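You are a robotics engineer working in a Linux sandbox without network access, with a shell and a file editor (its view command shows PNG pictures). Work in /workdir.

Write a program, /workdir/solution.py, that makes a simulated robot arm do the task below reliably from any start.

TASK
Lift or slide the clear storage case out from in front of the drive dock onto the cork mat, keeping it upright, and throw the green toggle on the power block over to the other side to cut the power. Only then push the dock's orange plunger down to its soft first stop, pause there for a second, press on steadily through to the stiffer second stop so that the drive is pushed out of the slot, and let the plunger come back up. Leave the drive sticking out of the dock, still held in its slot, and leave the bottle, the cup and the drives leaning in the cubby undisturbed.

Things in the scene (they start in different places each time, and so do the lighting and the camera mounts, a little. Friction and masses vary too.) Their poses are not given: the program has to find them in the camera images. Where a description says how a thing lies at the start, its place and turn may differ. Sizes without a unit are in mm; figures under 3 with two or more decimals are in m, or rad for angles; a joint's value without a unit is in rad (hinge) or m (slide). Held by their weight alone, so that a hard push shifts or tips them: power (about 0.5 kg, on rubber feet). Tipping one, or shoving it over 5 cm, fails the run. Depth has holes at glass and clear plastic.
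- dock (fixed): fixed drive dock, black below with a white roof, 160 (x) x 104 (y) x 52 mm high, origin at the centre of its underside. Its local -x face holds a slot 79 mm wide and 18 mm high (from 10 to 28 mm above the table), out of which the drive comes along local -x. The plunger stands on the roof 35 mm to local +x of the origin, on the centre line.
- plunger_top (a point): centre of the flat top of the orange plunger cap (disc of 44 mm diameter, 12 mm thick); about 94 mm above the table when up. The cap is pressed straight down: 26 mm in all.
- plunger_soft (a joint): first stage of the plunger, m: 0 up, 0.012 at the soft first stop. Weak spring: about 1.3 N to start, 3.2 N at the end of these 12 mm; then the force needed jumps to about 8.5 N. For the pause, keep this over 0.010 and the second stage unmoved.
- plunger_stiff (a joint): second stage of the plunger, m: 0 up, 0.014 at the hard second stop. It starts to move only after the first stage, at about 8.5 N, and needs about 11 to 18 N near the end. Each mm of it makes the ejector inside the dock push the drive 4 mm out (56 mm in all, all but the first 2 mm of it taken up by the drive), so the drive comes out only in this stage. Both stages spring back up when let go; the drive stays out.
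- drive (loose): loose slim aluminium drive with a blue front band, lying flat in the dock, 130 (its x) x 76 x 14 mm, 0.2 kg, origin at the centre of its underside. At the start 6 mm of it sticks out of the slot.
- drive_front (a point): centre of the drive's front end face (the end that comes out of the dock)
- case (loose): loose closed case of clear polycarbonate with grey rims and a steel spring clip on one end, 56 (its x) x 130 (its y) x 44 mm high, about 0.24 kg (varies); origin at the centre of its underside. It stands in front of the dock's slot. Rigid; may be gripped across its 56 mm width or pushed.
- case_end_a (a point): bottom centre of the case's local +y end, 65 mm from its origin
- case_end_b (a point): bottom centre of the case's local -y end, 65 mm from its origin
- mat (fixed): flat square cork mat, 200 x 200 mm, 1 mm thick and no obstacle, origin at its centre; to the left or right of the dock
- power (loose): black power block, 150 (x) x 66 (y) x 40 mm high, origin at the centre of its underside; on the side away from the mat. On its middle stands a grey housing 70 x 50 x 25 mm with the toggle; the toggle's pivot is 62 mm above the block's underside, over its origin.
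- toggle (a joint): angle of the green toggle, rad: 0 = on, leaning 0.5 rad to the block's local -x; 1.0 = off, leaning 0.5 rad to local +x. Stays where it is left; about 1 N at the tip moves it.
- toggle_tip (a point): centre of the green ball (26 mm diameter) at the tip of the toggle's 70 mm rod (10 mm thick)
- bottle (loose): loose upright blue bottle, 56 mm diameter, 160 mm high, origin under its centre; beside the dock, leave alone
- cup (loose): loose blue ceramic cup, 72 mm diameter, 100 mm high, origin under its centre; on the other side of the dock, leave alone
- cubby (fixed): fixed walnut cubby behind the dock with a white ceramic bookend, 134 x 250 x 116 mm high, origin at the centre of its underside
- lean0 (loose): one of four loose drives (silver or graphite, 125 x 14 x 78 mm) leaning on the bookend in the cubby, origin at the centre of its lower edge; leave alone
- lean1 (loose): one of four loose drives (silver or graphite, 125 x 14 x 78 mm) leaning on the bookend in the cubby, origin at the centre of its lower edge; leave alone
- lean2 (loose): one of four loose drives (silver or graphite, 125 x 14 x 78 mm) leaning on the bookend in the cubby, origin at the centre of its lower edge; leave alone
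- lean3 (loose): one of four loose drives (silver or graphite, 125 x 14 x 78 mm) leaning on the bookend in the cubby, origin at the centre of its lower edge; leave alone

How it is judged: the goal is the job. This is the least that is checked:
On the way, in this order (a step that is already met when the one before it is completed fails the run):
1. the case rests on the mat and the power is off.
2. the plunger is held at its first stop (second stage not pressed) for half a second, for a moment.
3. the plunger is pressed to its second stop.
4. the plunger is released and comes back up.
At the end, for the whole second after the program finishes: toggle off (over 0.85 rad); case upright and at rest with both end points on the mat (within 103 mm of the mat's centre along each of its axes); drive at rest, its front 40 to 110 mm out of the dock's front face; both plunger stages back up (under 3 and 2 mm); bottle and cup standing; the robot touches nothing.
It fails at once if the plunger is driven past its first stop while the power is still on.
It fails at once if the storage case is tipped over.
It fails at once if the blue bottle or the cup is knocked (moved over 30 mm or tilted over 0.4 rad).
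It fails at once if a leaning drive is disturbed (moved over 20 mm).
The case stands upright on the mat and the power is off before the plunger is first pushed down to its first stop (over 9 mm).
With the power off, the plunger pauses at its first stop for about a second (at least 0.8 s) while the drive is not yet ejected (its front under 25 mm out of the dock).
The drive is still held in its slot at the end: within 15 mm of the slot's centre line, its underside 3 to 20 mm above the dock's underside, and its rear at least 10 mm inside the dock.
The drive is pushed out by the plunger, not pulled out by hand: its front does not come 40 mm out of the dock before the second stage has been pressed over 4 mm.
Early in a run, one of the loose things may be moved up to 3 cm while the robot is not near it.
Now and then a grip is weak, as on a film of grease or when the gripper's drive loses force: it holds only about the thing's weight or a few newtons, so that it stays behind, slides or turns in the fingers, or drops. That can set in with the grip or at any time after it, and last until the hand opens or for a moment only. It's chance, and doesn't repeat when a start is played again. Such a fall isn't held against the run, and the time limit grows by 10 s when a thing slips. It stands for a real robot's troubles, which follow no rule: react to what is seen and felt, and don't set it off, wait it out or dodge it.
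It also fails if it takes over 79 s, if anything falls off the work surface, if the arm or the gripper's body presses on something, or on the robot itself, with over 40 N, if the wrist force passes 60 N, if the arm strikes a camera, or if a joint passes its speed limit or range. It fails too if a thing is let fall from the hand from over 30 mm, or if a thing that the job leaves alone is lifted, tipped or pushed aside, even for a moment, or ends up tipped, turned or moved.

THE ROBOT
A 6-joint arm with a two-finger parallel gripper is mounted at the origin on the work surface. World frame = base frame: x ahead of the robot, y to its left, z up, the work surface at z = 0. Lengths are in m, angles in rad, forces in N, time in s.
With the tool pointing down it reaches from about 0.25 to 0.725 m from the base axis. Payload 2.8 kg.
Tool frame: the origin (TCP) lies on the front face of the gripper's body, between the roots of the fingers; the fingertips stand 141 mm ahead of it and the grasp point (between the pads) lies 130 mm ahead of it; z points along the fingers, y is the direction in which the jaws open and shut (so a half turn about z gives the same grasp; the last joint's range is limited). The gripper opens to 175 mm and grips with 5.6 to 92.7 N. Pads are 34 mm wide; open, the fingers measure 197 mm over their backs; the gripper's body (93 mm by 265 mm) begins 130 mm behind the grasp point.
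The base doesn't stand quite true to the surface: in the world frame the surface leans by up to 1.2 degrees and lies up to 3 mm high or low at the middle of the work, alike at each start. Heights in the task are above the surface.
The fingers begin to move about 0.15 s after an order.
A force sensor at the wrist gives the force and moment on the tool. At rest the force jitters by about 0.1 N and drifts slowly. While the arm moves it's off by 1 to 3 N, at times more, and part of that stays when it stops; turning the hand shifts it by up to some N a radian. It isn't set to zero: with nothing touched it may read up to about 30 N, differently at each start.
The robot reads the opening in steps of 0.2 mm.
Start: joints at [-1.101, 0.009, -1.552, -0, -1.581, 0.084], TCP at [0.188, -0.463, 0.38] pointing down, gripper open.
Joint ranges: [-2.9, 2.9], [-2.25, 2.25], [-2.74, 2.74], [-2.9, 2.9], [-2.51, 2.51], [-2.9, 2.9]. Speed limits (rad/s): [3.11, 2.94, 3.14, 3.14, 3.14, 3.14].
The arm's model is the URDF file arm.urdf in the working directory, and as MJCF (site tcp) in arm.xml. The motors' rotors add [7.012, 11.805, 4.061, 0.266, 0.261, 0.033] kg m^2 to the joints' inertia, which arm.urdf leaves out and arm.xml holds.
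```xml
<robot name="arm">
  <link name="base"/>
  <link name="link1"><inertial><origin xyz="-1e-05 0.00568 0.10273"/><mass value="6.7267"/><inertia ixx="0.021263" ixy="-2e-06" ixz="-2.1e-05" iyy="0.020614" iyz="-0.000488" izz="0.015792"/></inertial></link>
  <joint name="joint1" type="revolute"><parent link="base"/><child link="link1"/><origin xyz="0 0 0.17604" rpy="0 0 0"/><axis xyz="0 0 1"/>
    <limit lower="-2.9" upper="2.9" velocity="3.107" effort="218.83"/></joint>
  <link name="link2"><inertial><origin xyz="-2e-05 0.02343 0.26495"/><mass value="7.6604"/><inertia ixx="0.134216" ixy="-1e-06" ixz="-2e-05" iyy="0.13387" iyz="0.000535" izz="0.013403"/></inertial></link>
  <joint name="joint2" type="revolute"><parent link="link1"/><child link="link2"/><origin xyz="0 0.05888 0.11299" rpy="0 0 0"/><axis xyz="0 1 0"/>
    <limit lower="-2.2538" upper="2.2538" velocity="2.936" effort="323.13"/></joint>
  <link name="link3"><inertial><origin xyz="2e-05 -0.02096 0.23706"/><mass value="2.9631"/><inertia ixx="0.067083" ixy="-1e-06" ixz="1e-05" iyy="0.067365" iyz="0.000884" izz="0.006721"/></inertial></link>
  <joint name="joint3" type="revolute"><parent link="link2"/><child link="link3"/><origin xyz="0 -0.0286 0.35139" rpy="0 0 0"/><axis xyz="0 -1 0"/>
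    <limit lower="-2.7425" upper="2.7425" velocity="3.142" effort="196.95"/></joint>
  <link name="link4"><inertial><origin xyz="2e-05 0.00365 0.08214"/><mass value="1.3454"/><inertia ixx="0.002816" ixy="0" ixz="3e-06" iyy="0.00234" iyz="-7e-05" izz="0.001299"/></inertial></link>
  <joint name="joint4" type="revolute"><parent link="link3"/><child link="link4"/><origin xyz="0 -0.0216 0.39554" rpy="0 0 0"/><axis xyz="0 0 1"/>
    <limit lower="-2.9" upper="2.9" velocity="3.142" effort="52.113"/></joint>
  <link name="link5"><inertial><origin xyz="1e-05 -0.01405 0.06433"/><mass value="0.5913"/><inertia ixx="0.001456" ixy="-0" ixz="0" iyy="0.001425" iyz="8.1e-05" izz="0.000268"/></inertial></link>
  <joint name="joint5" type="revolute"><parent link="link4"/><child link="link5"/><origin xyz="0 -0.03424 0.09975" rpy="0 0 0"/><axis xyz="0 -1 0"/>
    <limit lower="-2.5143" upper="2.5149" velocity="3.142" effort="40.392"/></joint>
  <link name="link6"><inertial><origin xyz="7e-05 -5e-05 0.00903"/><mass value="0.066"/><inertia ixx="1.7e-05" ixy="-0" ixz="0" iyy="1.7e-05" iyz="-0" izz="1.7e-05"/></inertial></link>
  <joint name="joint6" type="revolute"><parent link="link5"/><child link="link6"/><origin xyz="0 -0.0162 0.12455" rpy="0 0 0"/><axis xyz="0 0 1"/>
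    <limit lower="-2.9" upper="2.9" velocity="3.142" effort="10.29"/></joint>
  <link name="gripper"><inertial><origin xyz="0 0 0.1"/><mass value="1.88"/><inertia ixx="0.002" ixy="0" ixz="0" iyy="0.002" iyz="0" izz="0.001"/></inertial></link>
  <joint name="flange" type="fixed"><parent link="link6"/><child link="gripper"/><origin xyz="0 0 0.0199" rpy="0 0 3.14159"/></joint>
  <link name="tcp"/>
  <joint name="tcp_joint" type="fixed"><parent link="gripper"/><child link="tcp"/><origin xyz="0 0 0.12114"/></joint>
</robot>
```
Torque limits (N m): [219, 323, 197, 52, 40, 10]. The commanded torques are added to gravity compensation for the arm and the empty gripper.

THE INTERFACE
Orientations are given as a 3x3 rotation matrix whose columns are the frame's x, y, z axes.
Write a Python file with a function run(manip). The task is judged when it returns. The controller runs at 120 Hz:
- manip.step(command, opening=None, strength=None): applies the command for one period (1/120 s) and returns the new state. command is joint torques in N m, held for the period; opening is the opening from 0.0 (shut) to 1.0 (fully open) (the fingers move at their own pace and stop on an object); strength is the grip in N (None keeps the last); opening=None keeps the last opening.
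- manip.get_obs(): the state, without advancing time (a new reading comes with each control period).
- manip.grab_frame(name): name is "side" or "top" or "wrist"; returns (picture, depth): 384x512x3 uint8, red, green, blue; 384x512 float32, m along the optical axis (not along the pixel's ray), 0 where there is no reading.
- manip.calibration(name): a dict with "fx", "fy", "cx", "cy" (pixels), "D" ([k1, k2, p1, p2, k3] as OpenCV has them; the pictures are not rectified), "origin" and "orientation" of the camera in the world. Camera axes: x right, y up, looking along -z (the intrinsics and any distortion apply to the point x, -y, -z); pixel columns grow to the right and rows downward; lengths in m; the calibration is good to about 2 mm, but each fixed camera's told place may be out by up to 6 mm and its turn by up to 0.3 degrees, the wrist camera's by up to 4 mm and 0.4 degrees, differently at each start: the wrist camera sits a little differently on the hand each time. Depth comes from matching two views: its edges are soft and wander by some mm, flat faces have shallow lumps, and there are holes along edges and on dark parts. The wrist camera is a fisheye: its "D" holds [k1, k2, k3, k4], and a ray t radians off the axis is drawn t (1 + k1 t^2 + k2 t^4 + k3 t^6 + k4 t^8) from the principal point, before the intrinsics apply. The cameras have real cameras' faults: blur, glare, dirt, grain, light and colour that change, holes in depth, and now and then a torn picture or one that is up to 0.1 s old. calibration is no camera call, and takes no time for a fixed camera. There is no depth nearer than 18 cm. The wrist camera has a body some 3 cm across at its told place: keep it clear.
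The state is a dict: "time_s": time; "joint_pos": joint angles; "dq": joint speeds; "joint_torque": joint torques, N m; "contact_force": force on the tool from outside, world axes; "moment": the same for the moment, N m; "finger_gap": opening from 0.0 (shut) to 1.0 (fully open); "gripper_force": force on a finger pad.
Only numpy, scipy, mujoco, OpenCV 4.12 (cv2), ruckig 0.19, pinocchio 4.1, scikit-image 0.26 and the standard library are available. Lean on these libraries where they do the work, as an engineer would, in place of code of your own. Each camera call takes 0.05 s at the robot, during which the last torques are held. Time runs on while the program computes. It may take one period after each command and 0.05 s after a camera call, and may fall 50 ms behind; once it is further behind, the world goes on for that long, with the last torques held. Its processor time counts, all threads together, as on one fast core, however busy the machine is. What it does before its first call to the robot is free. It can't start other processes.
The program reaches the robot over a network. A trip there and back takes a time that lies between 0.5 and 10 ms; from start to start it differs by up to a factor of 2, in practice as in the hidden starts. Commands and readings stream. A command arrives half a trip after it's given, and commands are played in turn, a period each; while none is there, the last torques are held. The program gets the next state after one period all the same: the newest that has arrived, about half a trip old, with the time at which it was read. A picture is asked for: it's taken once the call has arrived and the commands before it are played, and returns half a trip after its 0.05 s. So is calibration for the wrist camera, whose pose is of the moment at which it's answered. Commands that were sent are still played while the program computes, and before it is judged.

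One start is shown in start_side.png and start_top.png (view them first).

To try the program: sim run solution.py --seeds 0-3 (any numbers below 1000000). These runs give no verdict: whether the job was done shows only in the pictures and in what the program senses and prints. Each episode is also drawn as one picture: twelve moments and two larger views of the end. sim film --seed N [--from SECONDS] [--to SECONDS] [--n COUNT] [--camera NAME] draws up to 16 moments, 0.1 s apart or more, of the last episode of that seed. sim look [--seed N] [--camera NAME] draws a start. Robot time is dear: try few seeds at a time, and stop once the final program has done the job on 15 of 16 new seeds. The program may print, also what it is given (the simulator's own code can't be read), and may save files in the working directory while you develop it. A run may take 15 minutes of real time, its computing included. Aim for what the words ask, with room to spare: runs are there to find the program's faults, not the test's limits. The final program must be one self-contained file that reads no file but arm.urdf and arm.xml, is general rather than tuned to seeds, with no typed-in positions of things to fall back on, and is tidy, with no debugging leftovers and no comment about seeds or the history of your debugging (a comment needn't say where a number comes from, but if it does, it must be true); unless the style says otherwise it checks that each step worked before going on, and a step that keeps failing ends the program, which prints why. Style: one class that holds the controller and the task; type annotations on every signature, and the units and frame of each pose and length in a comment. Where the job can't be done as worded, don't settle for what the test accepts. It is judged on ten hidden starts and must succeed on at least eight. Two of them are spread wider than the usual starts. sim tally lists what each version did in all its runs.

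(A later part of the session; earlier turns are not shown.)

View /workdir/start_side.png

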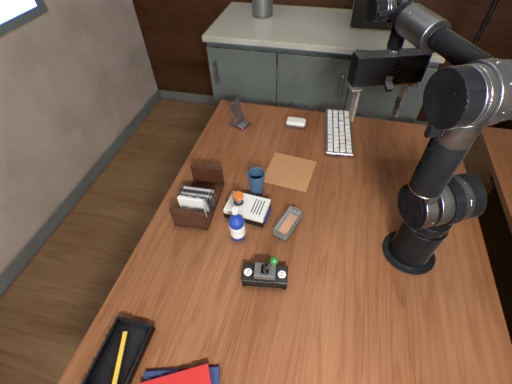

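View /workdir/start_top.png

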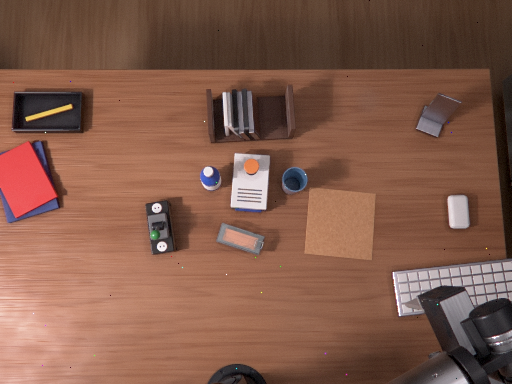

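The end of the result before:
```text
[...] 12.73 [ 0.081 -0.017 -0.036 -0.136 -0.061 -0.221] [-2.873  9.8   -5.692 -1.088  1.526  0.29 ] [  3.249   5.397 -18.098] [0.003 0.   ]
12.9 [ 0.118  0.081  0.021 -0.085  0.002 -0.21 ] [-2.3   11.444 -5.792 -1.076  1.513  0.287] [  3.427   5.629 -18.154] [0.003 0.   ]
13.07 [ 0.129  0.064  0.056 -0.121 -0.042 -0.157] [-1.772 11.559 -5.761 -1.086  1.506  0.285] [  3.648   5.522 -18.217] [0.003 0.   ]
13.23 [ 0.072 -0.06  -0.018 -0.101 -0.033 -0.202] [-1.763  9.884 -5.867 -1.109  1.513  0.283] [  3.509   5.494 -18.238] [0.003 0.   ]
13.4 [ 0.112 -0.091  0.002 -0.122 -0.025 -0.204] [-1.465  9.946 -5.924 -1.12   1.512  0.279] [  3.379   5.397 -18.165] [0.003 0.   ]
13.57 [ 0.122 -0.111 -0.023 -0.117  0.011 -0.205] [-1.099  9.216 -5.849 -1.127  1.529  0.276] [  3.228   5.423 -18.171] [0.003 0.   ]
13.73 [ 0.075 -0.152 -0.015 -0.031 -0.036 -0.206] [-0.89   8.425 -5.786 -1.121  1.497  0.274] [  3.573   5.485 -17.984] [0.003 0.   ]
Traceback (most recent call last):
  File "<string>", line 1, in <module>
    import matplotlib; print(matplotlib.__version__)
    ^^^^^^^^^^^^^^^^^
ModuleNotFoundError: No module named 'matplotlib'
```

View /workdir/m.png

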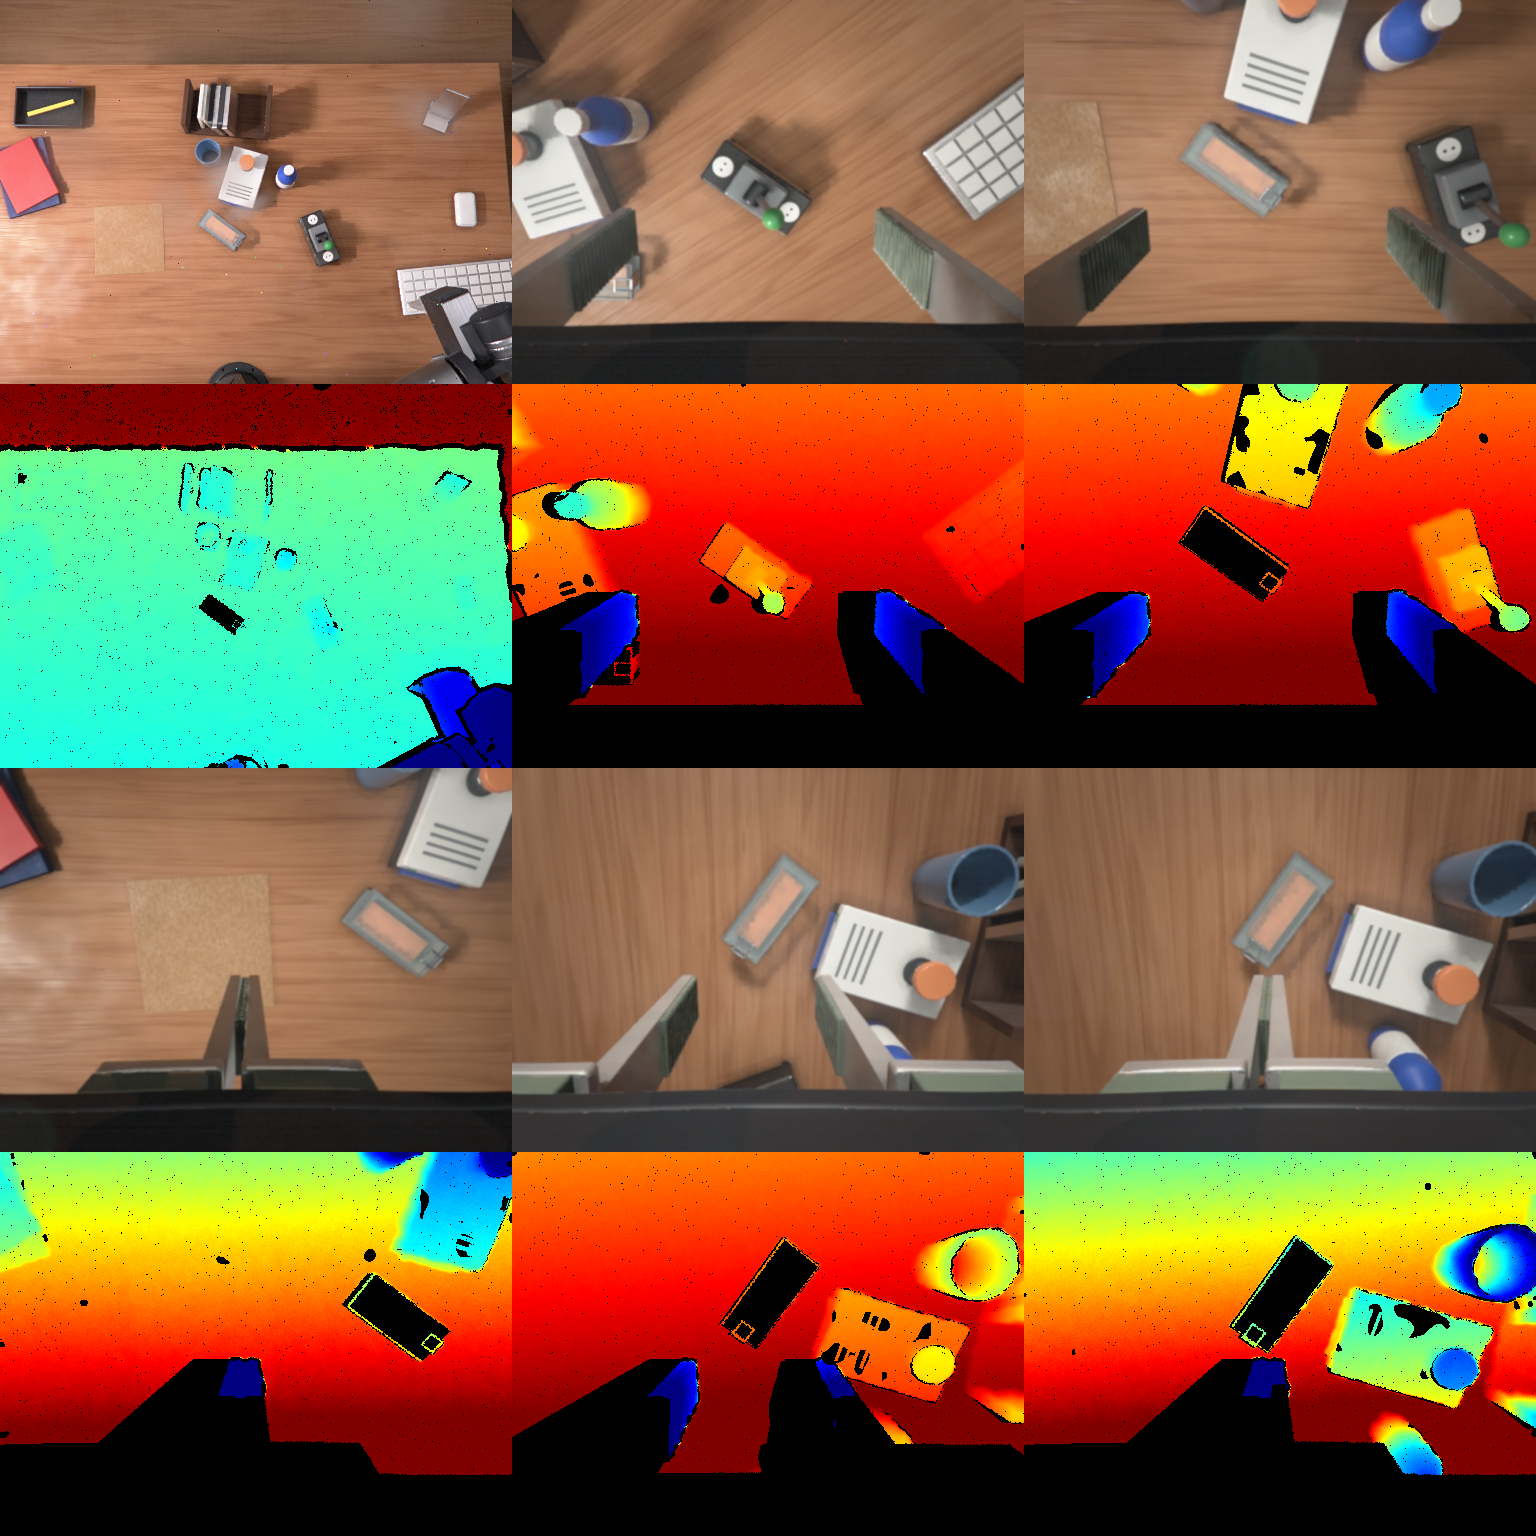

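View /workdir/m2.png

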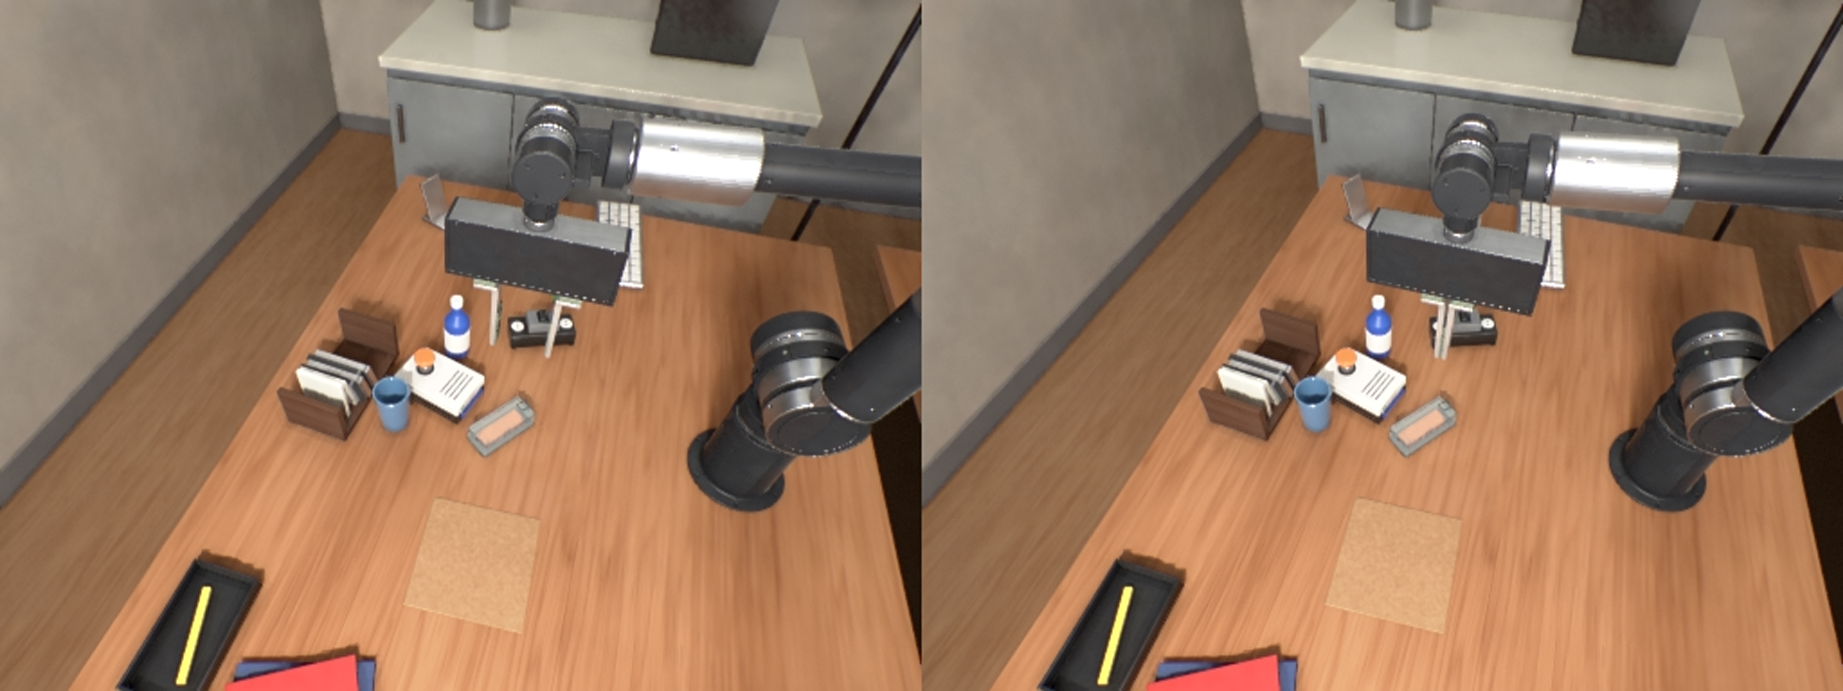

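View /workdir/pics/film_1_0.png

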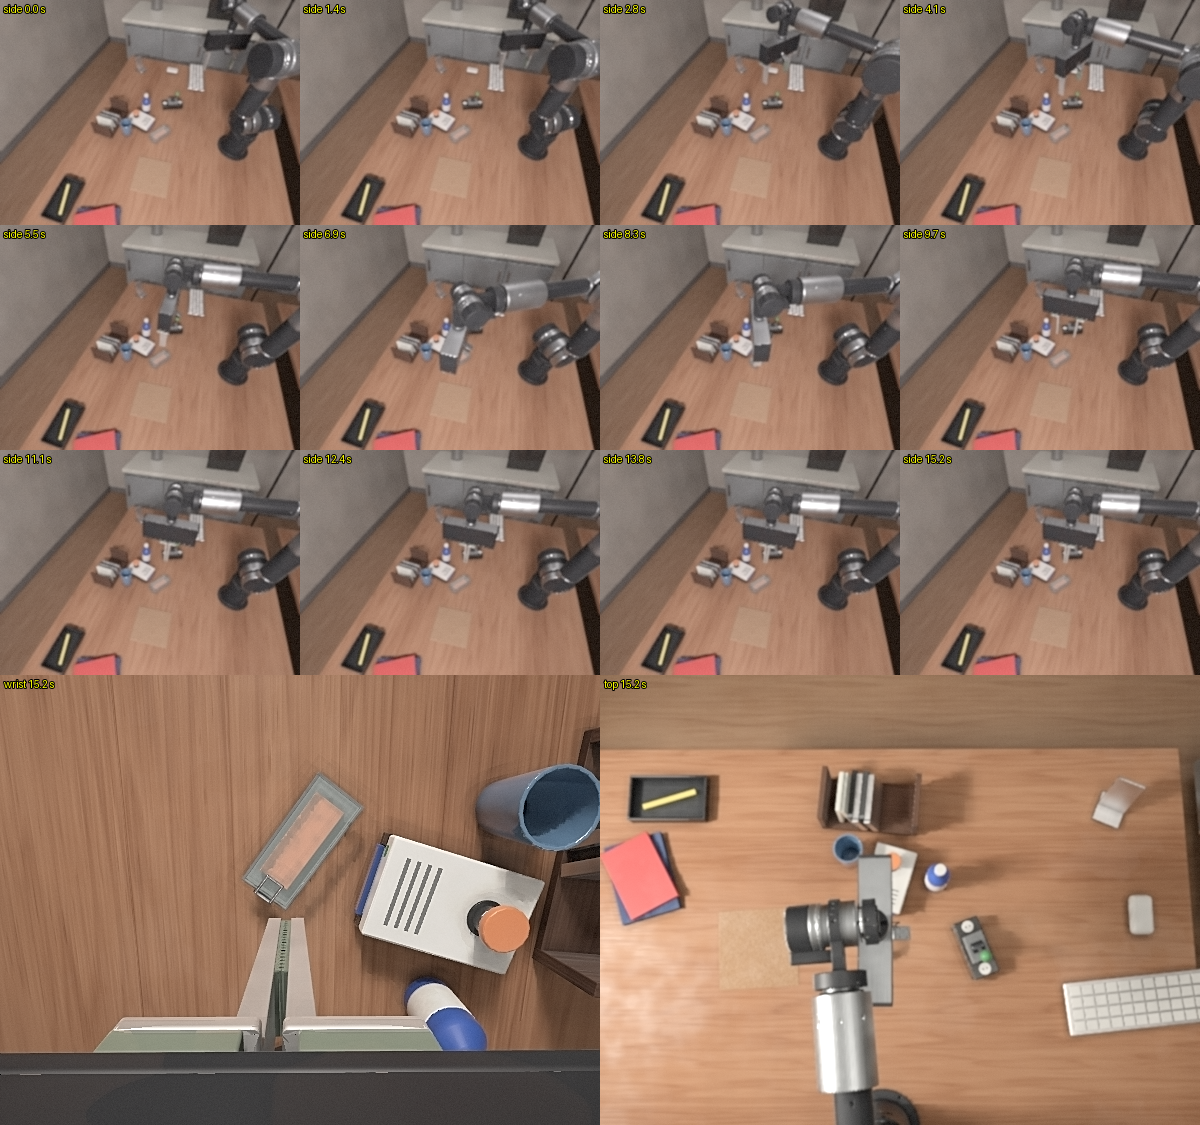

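```bash
cd /workdir; cat > an.py <<'EOF'
import pickle,glob,cv2,numpy as np
np.set_printoptions(precision=4,suppress=True,linewidth=200)
L,F=pickle.load(open(glob.glob('data/probe*')[0],'rb'))
def rays(c):
    u,v=np.meshgrid(np.arange(512.),np.arange(384.)); K=np.array([[c['fx'],0,c['cx']],[0,c['fy'],c['cy']],[0,0,1]])
    p=np.dstack([u,v]).reshape(-1,1,2)
    n=(cv2.fisheye.undistortPoints if len(c['D'])==4 else cv2.undistortPoints)(p,K,np.array(c['D'])).reshape(384,512,2)
    return np.dstack([n[...,0],-n[...,1],-np.ones((384,512))])
out=[]
for f in F:
    c=f['cal']; P=(rays(c)*f['dp'][...,None])@c['orientation'].T+c['origin']; ok=f['dp']>0
    m=ok&(abs(P[...,2])<0.03)&(P[...,0]>0.2)&(P[...,0]<0.8)&(abs(P[...,1])<0.5)
    Q=P[m]; A=np.c_[Q[:,0]-0.5,Q[:,1],np.ones(len(Q))]; w=np.ones(len(Q),bool)
    for t in [.01,.006,.004,.004]:
        k=np.linalg.lstsq(A[w],Q[w,2],rcond=None)[0]; w=abs(A@k-Q[:,2])<t
    H=P[...,2]-(k[0]*(P[...,0]-.5)+k[1]*P[...,1]+k[2])
    hsv=cv2.cvtColor(f['im'],cv2.COLOR_RGB2HSV)
    pl=ok&(abs(H-0.094)<0.012)&(hsv[...,1]>110)&(hsv[...,0]<20)&(hsv[...,2]>130)
    g=ok&(H>0.1)&(H<0.15)&(hsv[...,1]>70)&(abs(hsv[...,0]-65.)<20)
    print(f['name'],k,(A@k-Q[:,2])[w].std(),pl.sum(),np.median(P[pl],0) if pl.any() else '',np.median(H[pl]) if pl.any() else '',g.sum(),np.median(P[g],0) if g.any() else '')
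    x=cv2.applyColorMap(np.clip((H+0.015)/0.08*255,0,255).astype(np.uint8),cv2.COLORMAP_JET); x[~ok]=0
    l=np.log(cv2.GaussianBlur(f['im'].astype(np.float32),(0,0),1)+4); y=2*l[...,1]-l[...,0]-l[...,2]; y=np.clip((y-np.median(y))*500+100,0,255).astype(np.uint8)
    out.append(np.vstack([x,cv2.cvtColor(y,cv2.COLOR_GRAY2BGR)]))
cv2.imwrite('m.png',np.hstack([out[0],out[2],out[4],out[6]]))
o=[]
for i in range(1,9):
    l=np.log(cv2.GaussianBlur(cv2.imread(f'pics/look_{i}.png').astype(np.float32),(0,0),1)+4); y=2*l[...,1]-l[...,0]-l[...,2]; o.append(np.clip((y-np.median(y))*500+100,0,255).astype(np.uint8))
cv2.imwrite('m2.png',np.vstack([np.hstack(o[:4]),np.hstack(o[4:])]))
EOF
python an.py 2>&1
```

View /workdir/m.png

View /workdir/m2.png

```text
top [-0.0148  0.0022  0.0031] 0.0021562924973676017 115 [ 0.6518 -0.0269  0.0901] 0.08951231851843491 57 [ 0.4169 -0.2425  0.127 ]
top [-0.0156  0.0026  0.0032] 0.002167075031182659 119 [ 0.6492 -0.0268  0.0918] 0.09086796204337932 46 [ 0.4197 -0.2415  0.1287]
side [-0.0192  0.0032 -0.0045] 0.0020209226659755586 60 [ 0.6416 -0.016   0.0838] 0.09112078821547691 21 [ 0.4109 -0.2467  0.1171]
wrist [-0.0098  0.0034  0.0013] 0.0009944622754580125 0   0 
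wrist [-0.0122  0.0066  0.    ] 0.0010471660546978307 260 [ 0.6346 -0.0365  0.0919] 0.09379143190393592 324 [ 0.4136 -0.2443  0.1353]
wrist [-0.0156  0.0078 -0.0014] 0.0010045300823412658 434 [ 0.6305 -0.0252  0.09  ] 0.09361612707491937 540 [ 0.4147 -0.238   0.1324]
wrist [-0.016   0.0079 -0.003 ] 0.001086274142714546 613 [ 0.6376 -0.018   0.0885] 0.0938785500941406 0 
wrist [-0.0208  0.0002 -0.0017] 0.0009875602092525775 1160 [ 0.6445 -0.0255  0.0891] 0.09377844243687997 0 
side [-0.0186  0.0025 -0.0042] 0.0020195334349638245 70 [ 0.64   -0.0163  0.0858] 0.09222005380808773 0 
wrist [-0.0208  0.0005 -0.0017] 0.0009547236294033059 1320 [ 0.6442 -0.0258  0.0891] 0.09384612452162187 0 
side [-0.0189  0.002  -0.0042] 0.002023861605296256 66 [ 0.6398 -0.0179  0.0864] 0.09305482919186572 0
```

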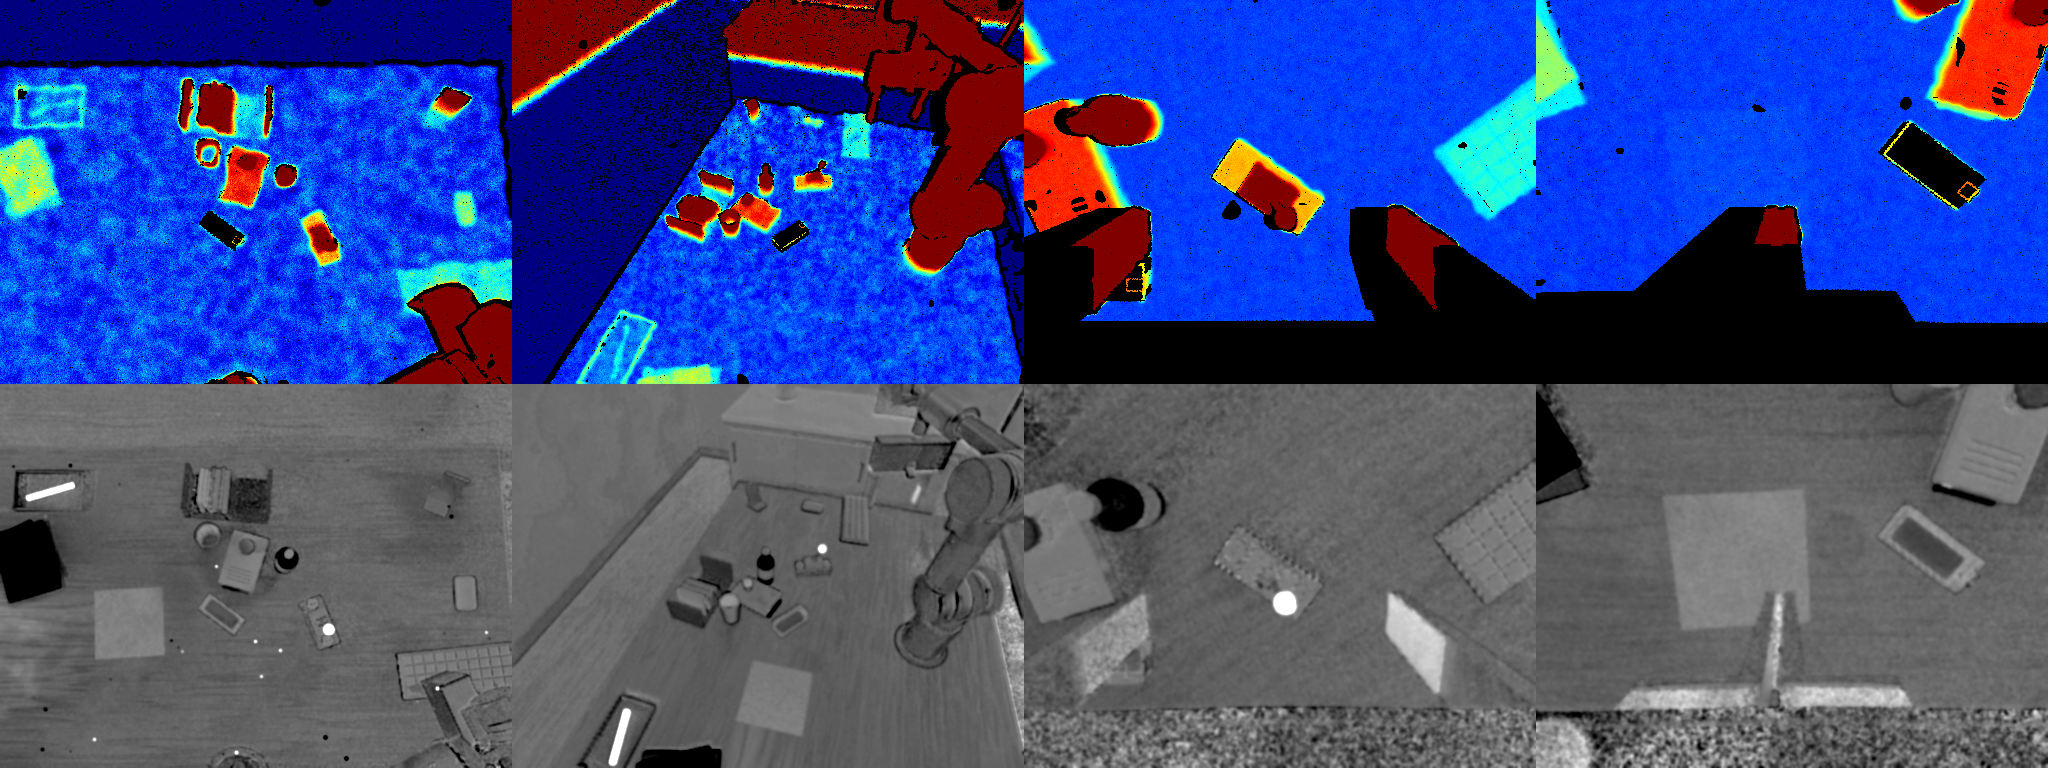

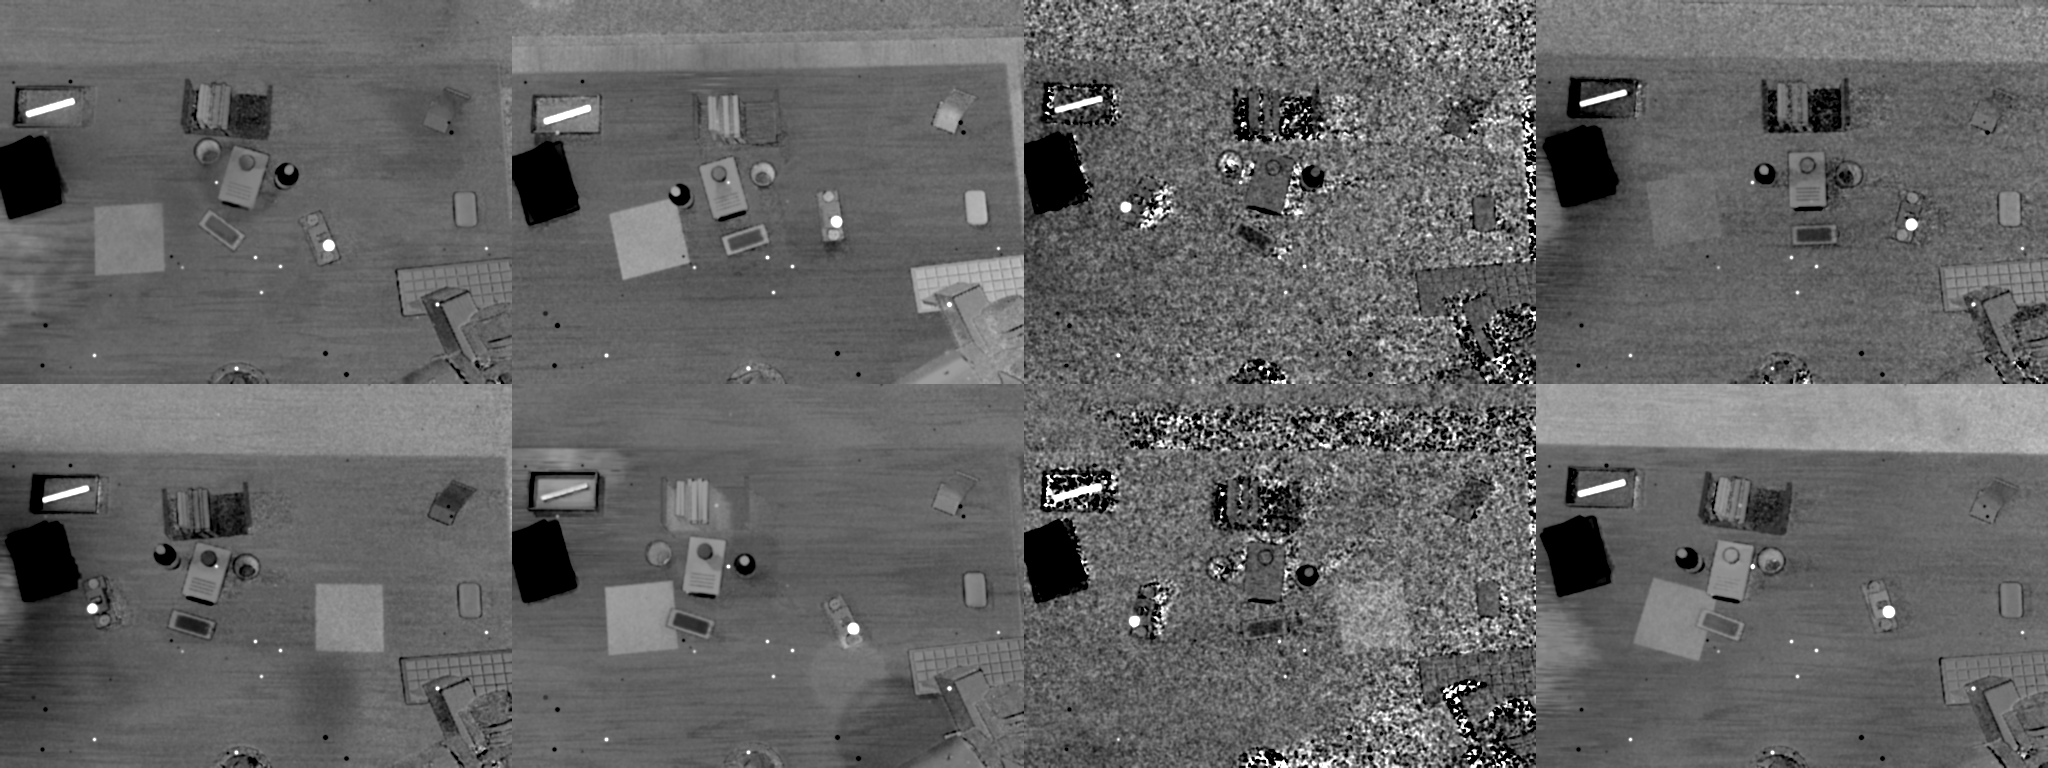

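```bash
cd /workdir; mkdir -p looks; for i in 0 1 2 3 4 5 6 7; do cp pics/look_$((i+1)).png looks/top_$i.png; done; time (for s in $(seq 8 31); do p=$(sim look --seed $s --camera top | sed 's/picture: //'); cp $p looks/top_$s.png; done)
cat > an2.py <<'EOF'
import cv2,numpy as np
o=[];o2=[];o3=[]
for i in range(32):
    im=cv2.imread(f'looks/top_{i}.png')[70:310,50:450]
    b,g,r=cv2.split(cv2.GaussianBlur(cv2.medianBlur(im,3).astype(np.float32),(0,0),1)+1)
    y=np.log(g/r); o.append(np.clip((y-np.median(y))*700+100,0,255).astype(np.uint8))
    y=(g-b)/np.maximum(r-b,5); o2.append(np.clip((y-np.median(y))*500+100,0,255).astype(np.uint8)); o3.append(im)
for n,x in [('m',o),('m2',o2),('m3',o3)]: cv2.imwrite(n+'.png',np.vstack([np.hstack((x+x[:3])[k:k+5]) for k in range(0,32,5)]))
EOF
python an2.py
```

View /workdir/m2.png

View /workdir/m3.png

```text

real	1m44.766s
user	0m1.685s
sys	0m0.641s
```

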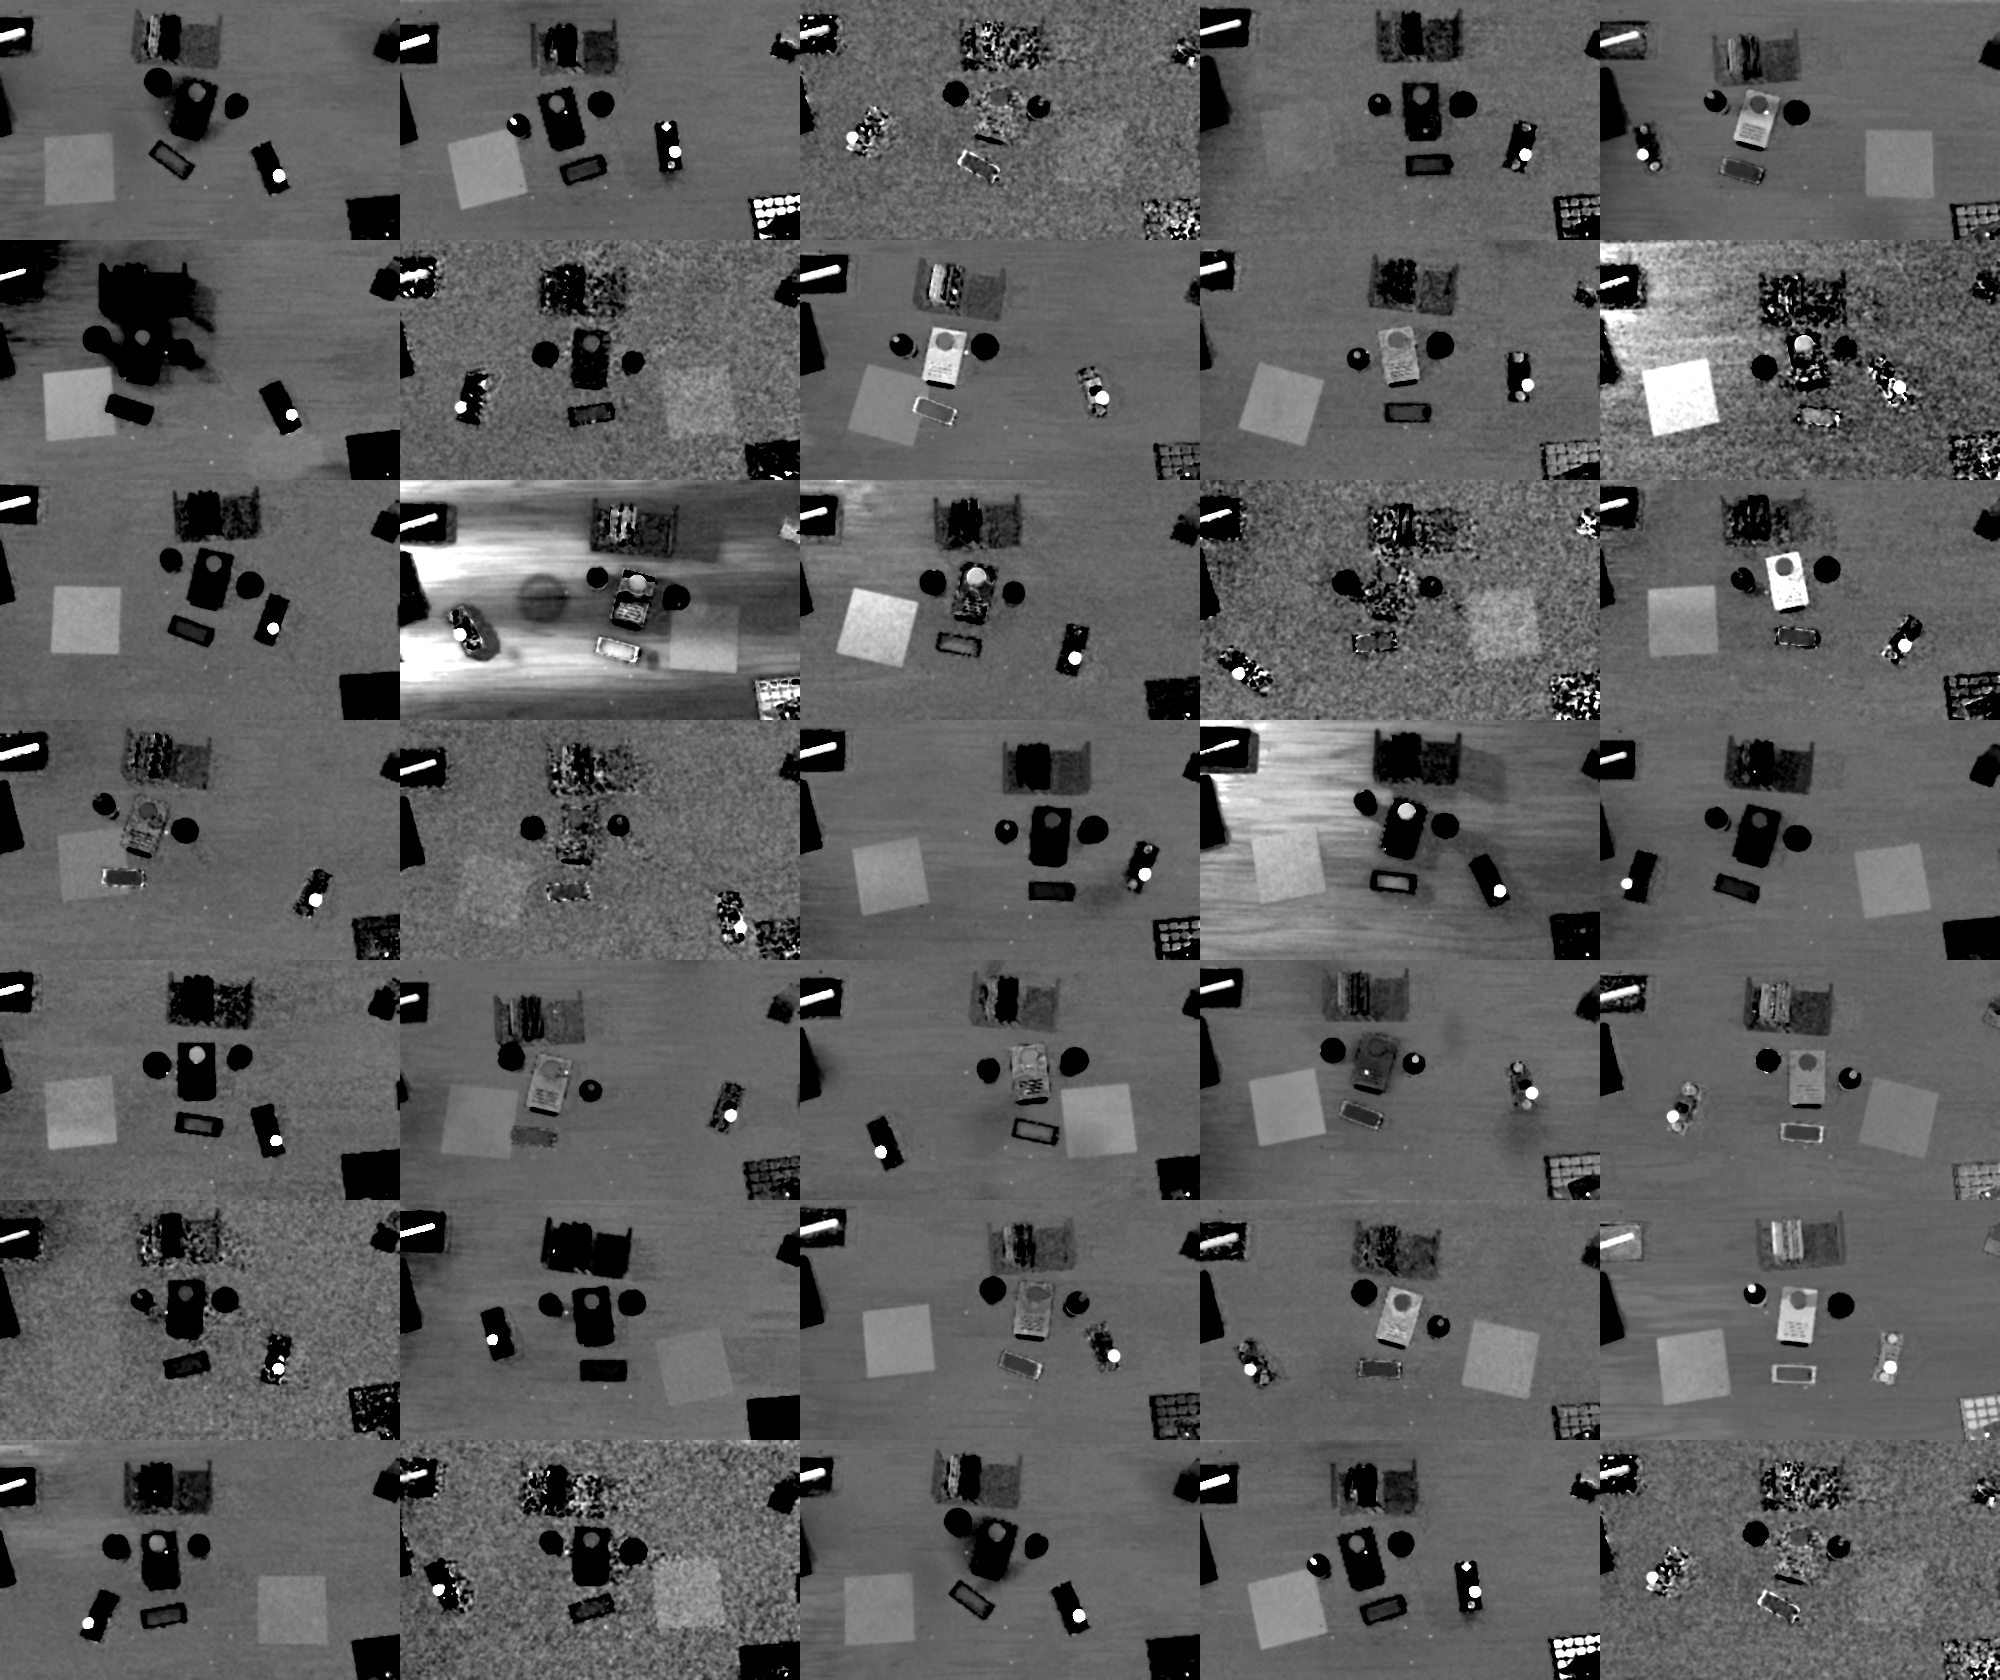

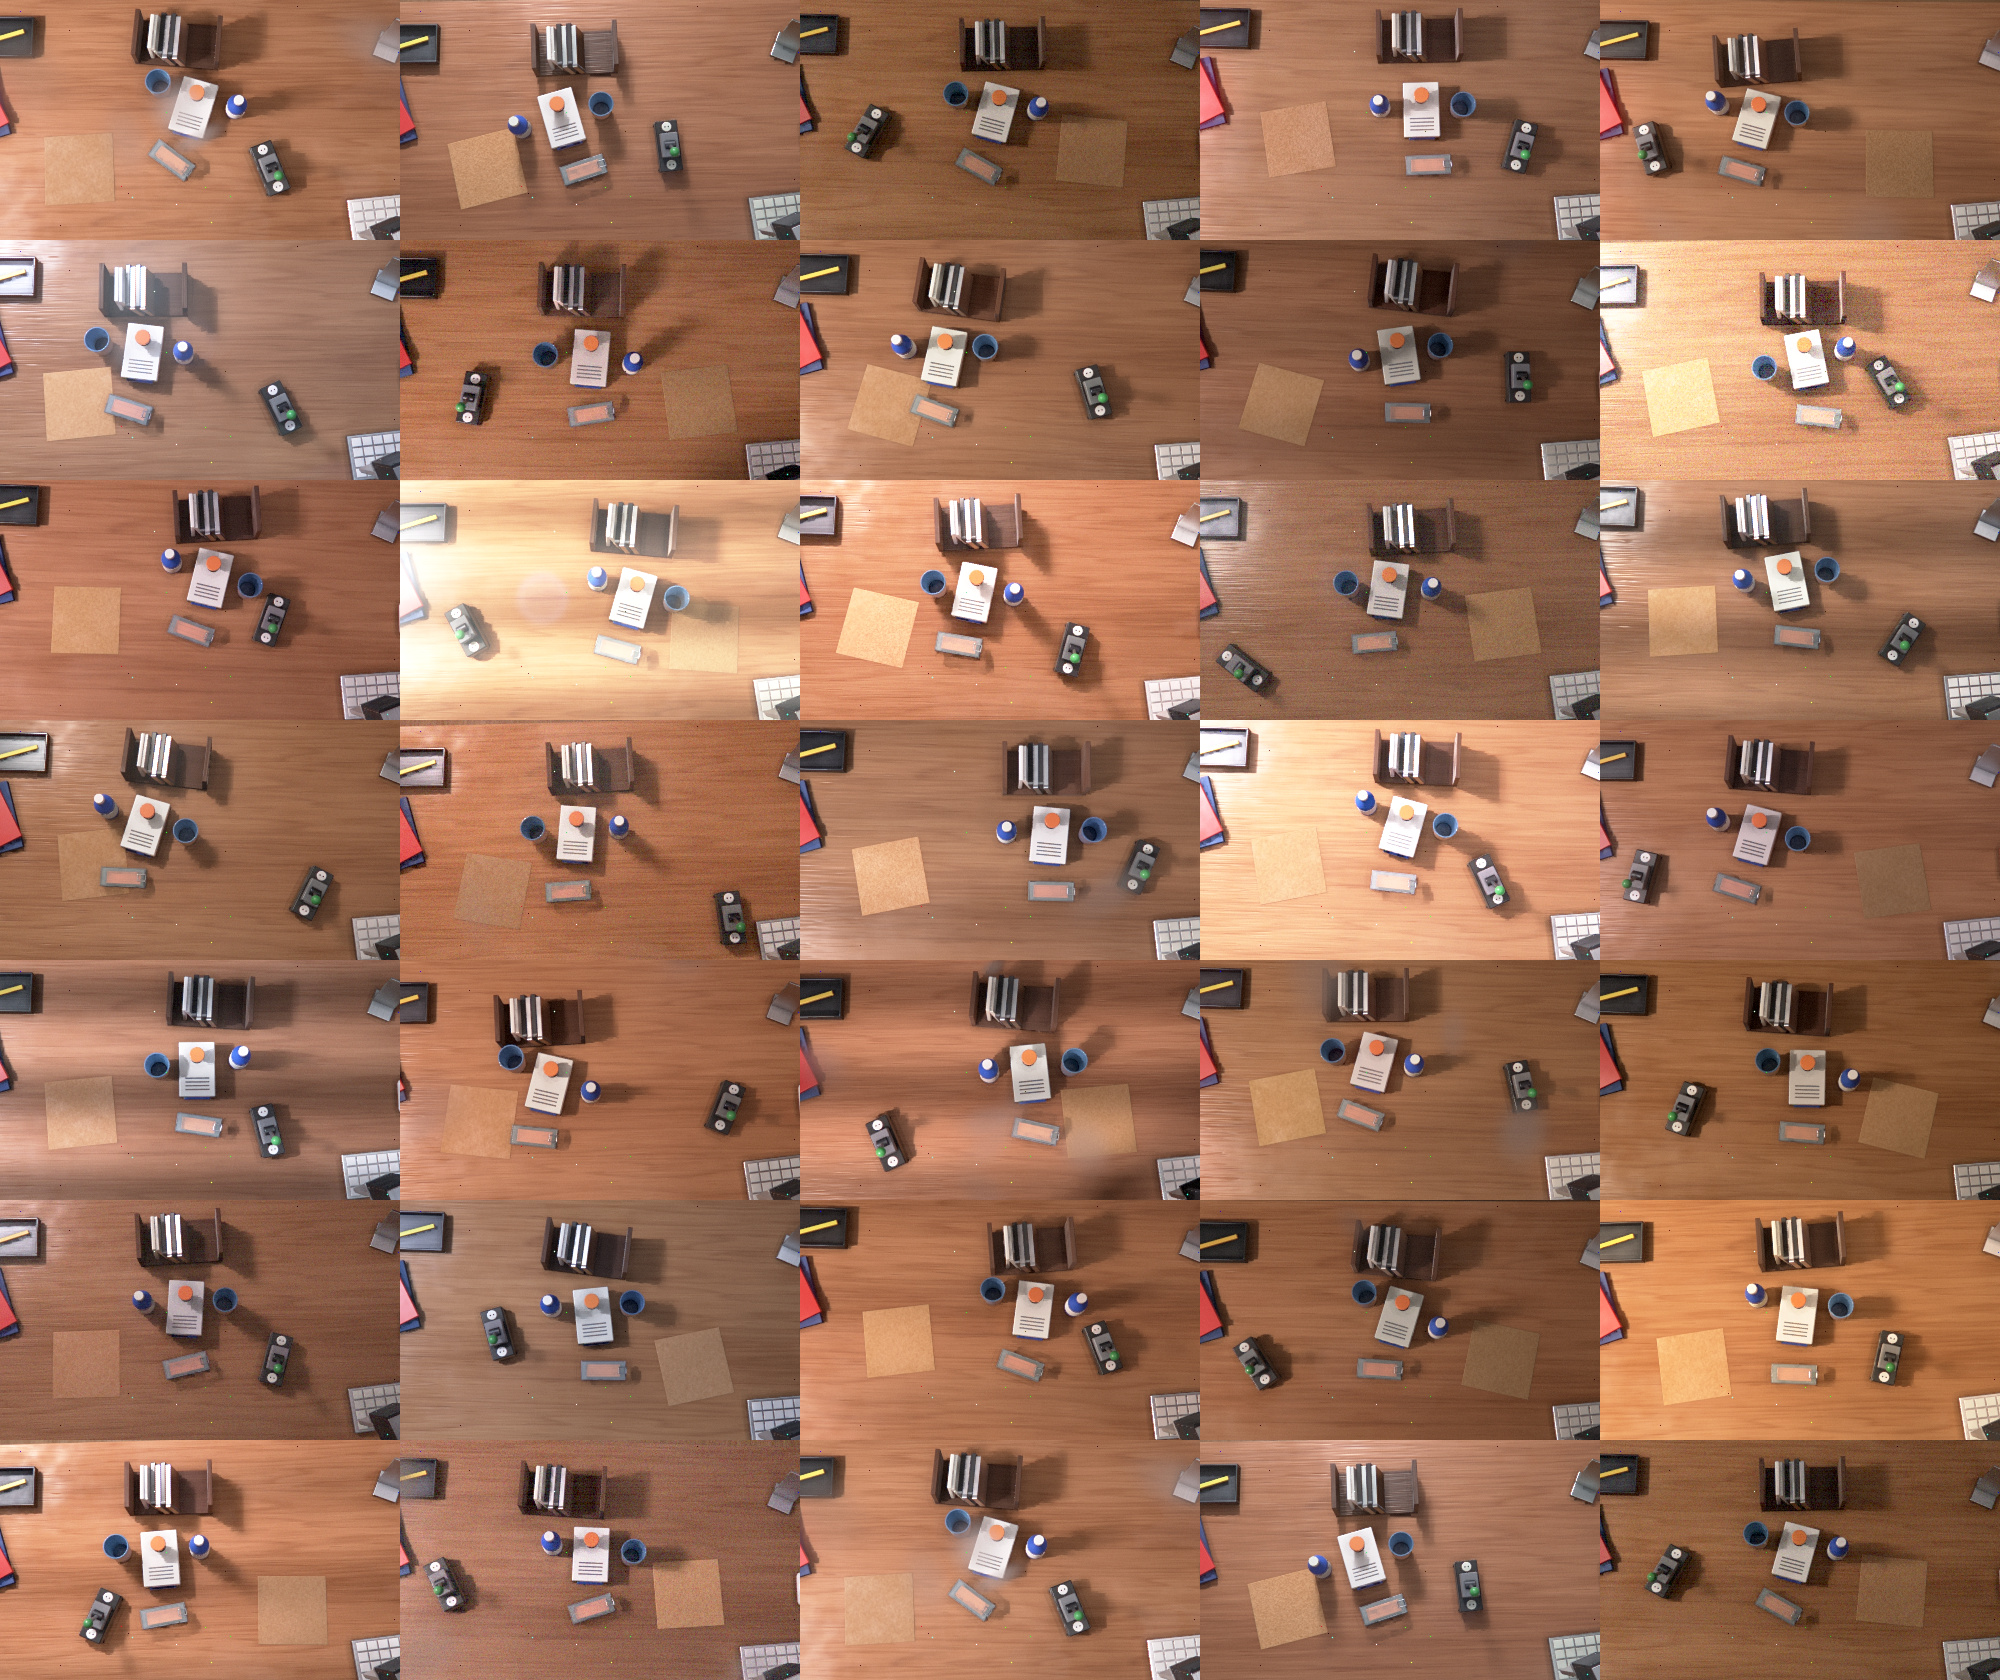

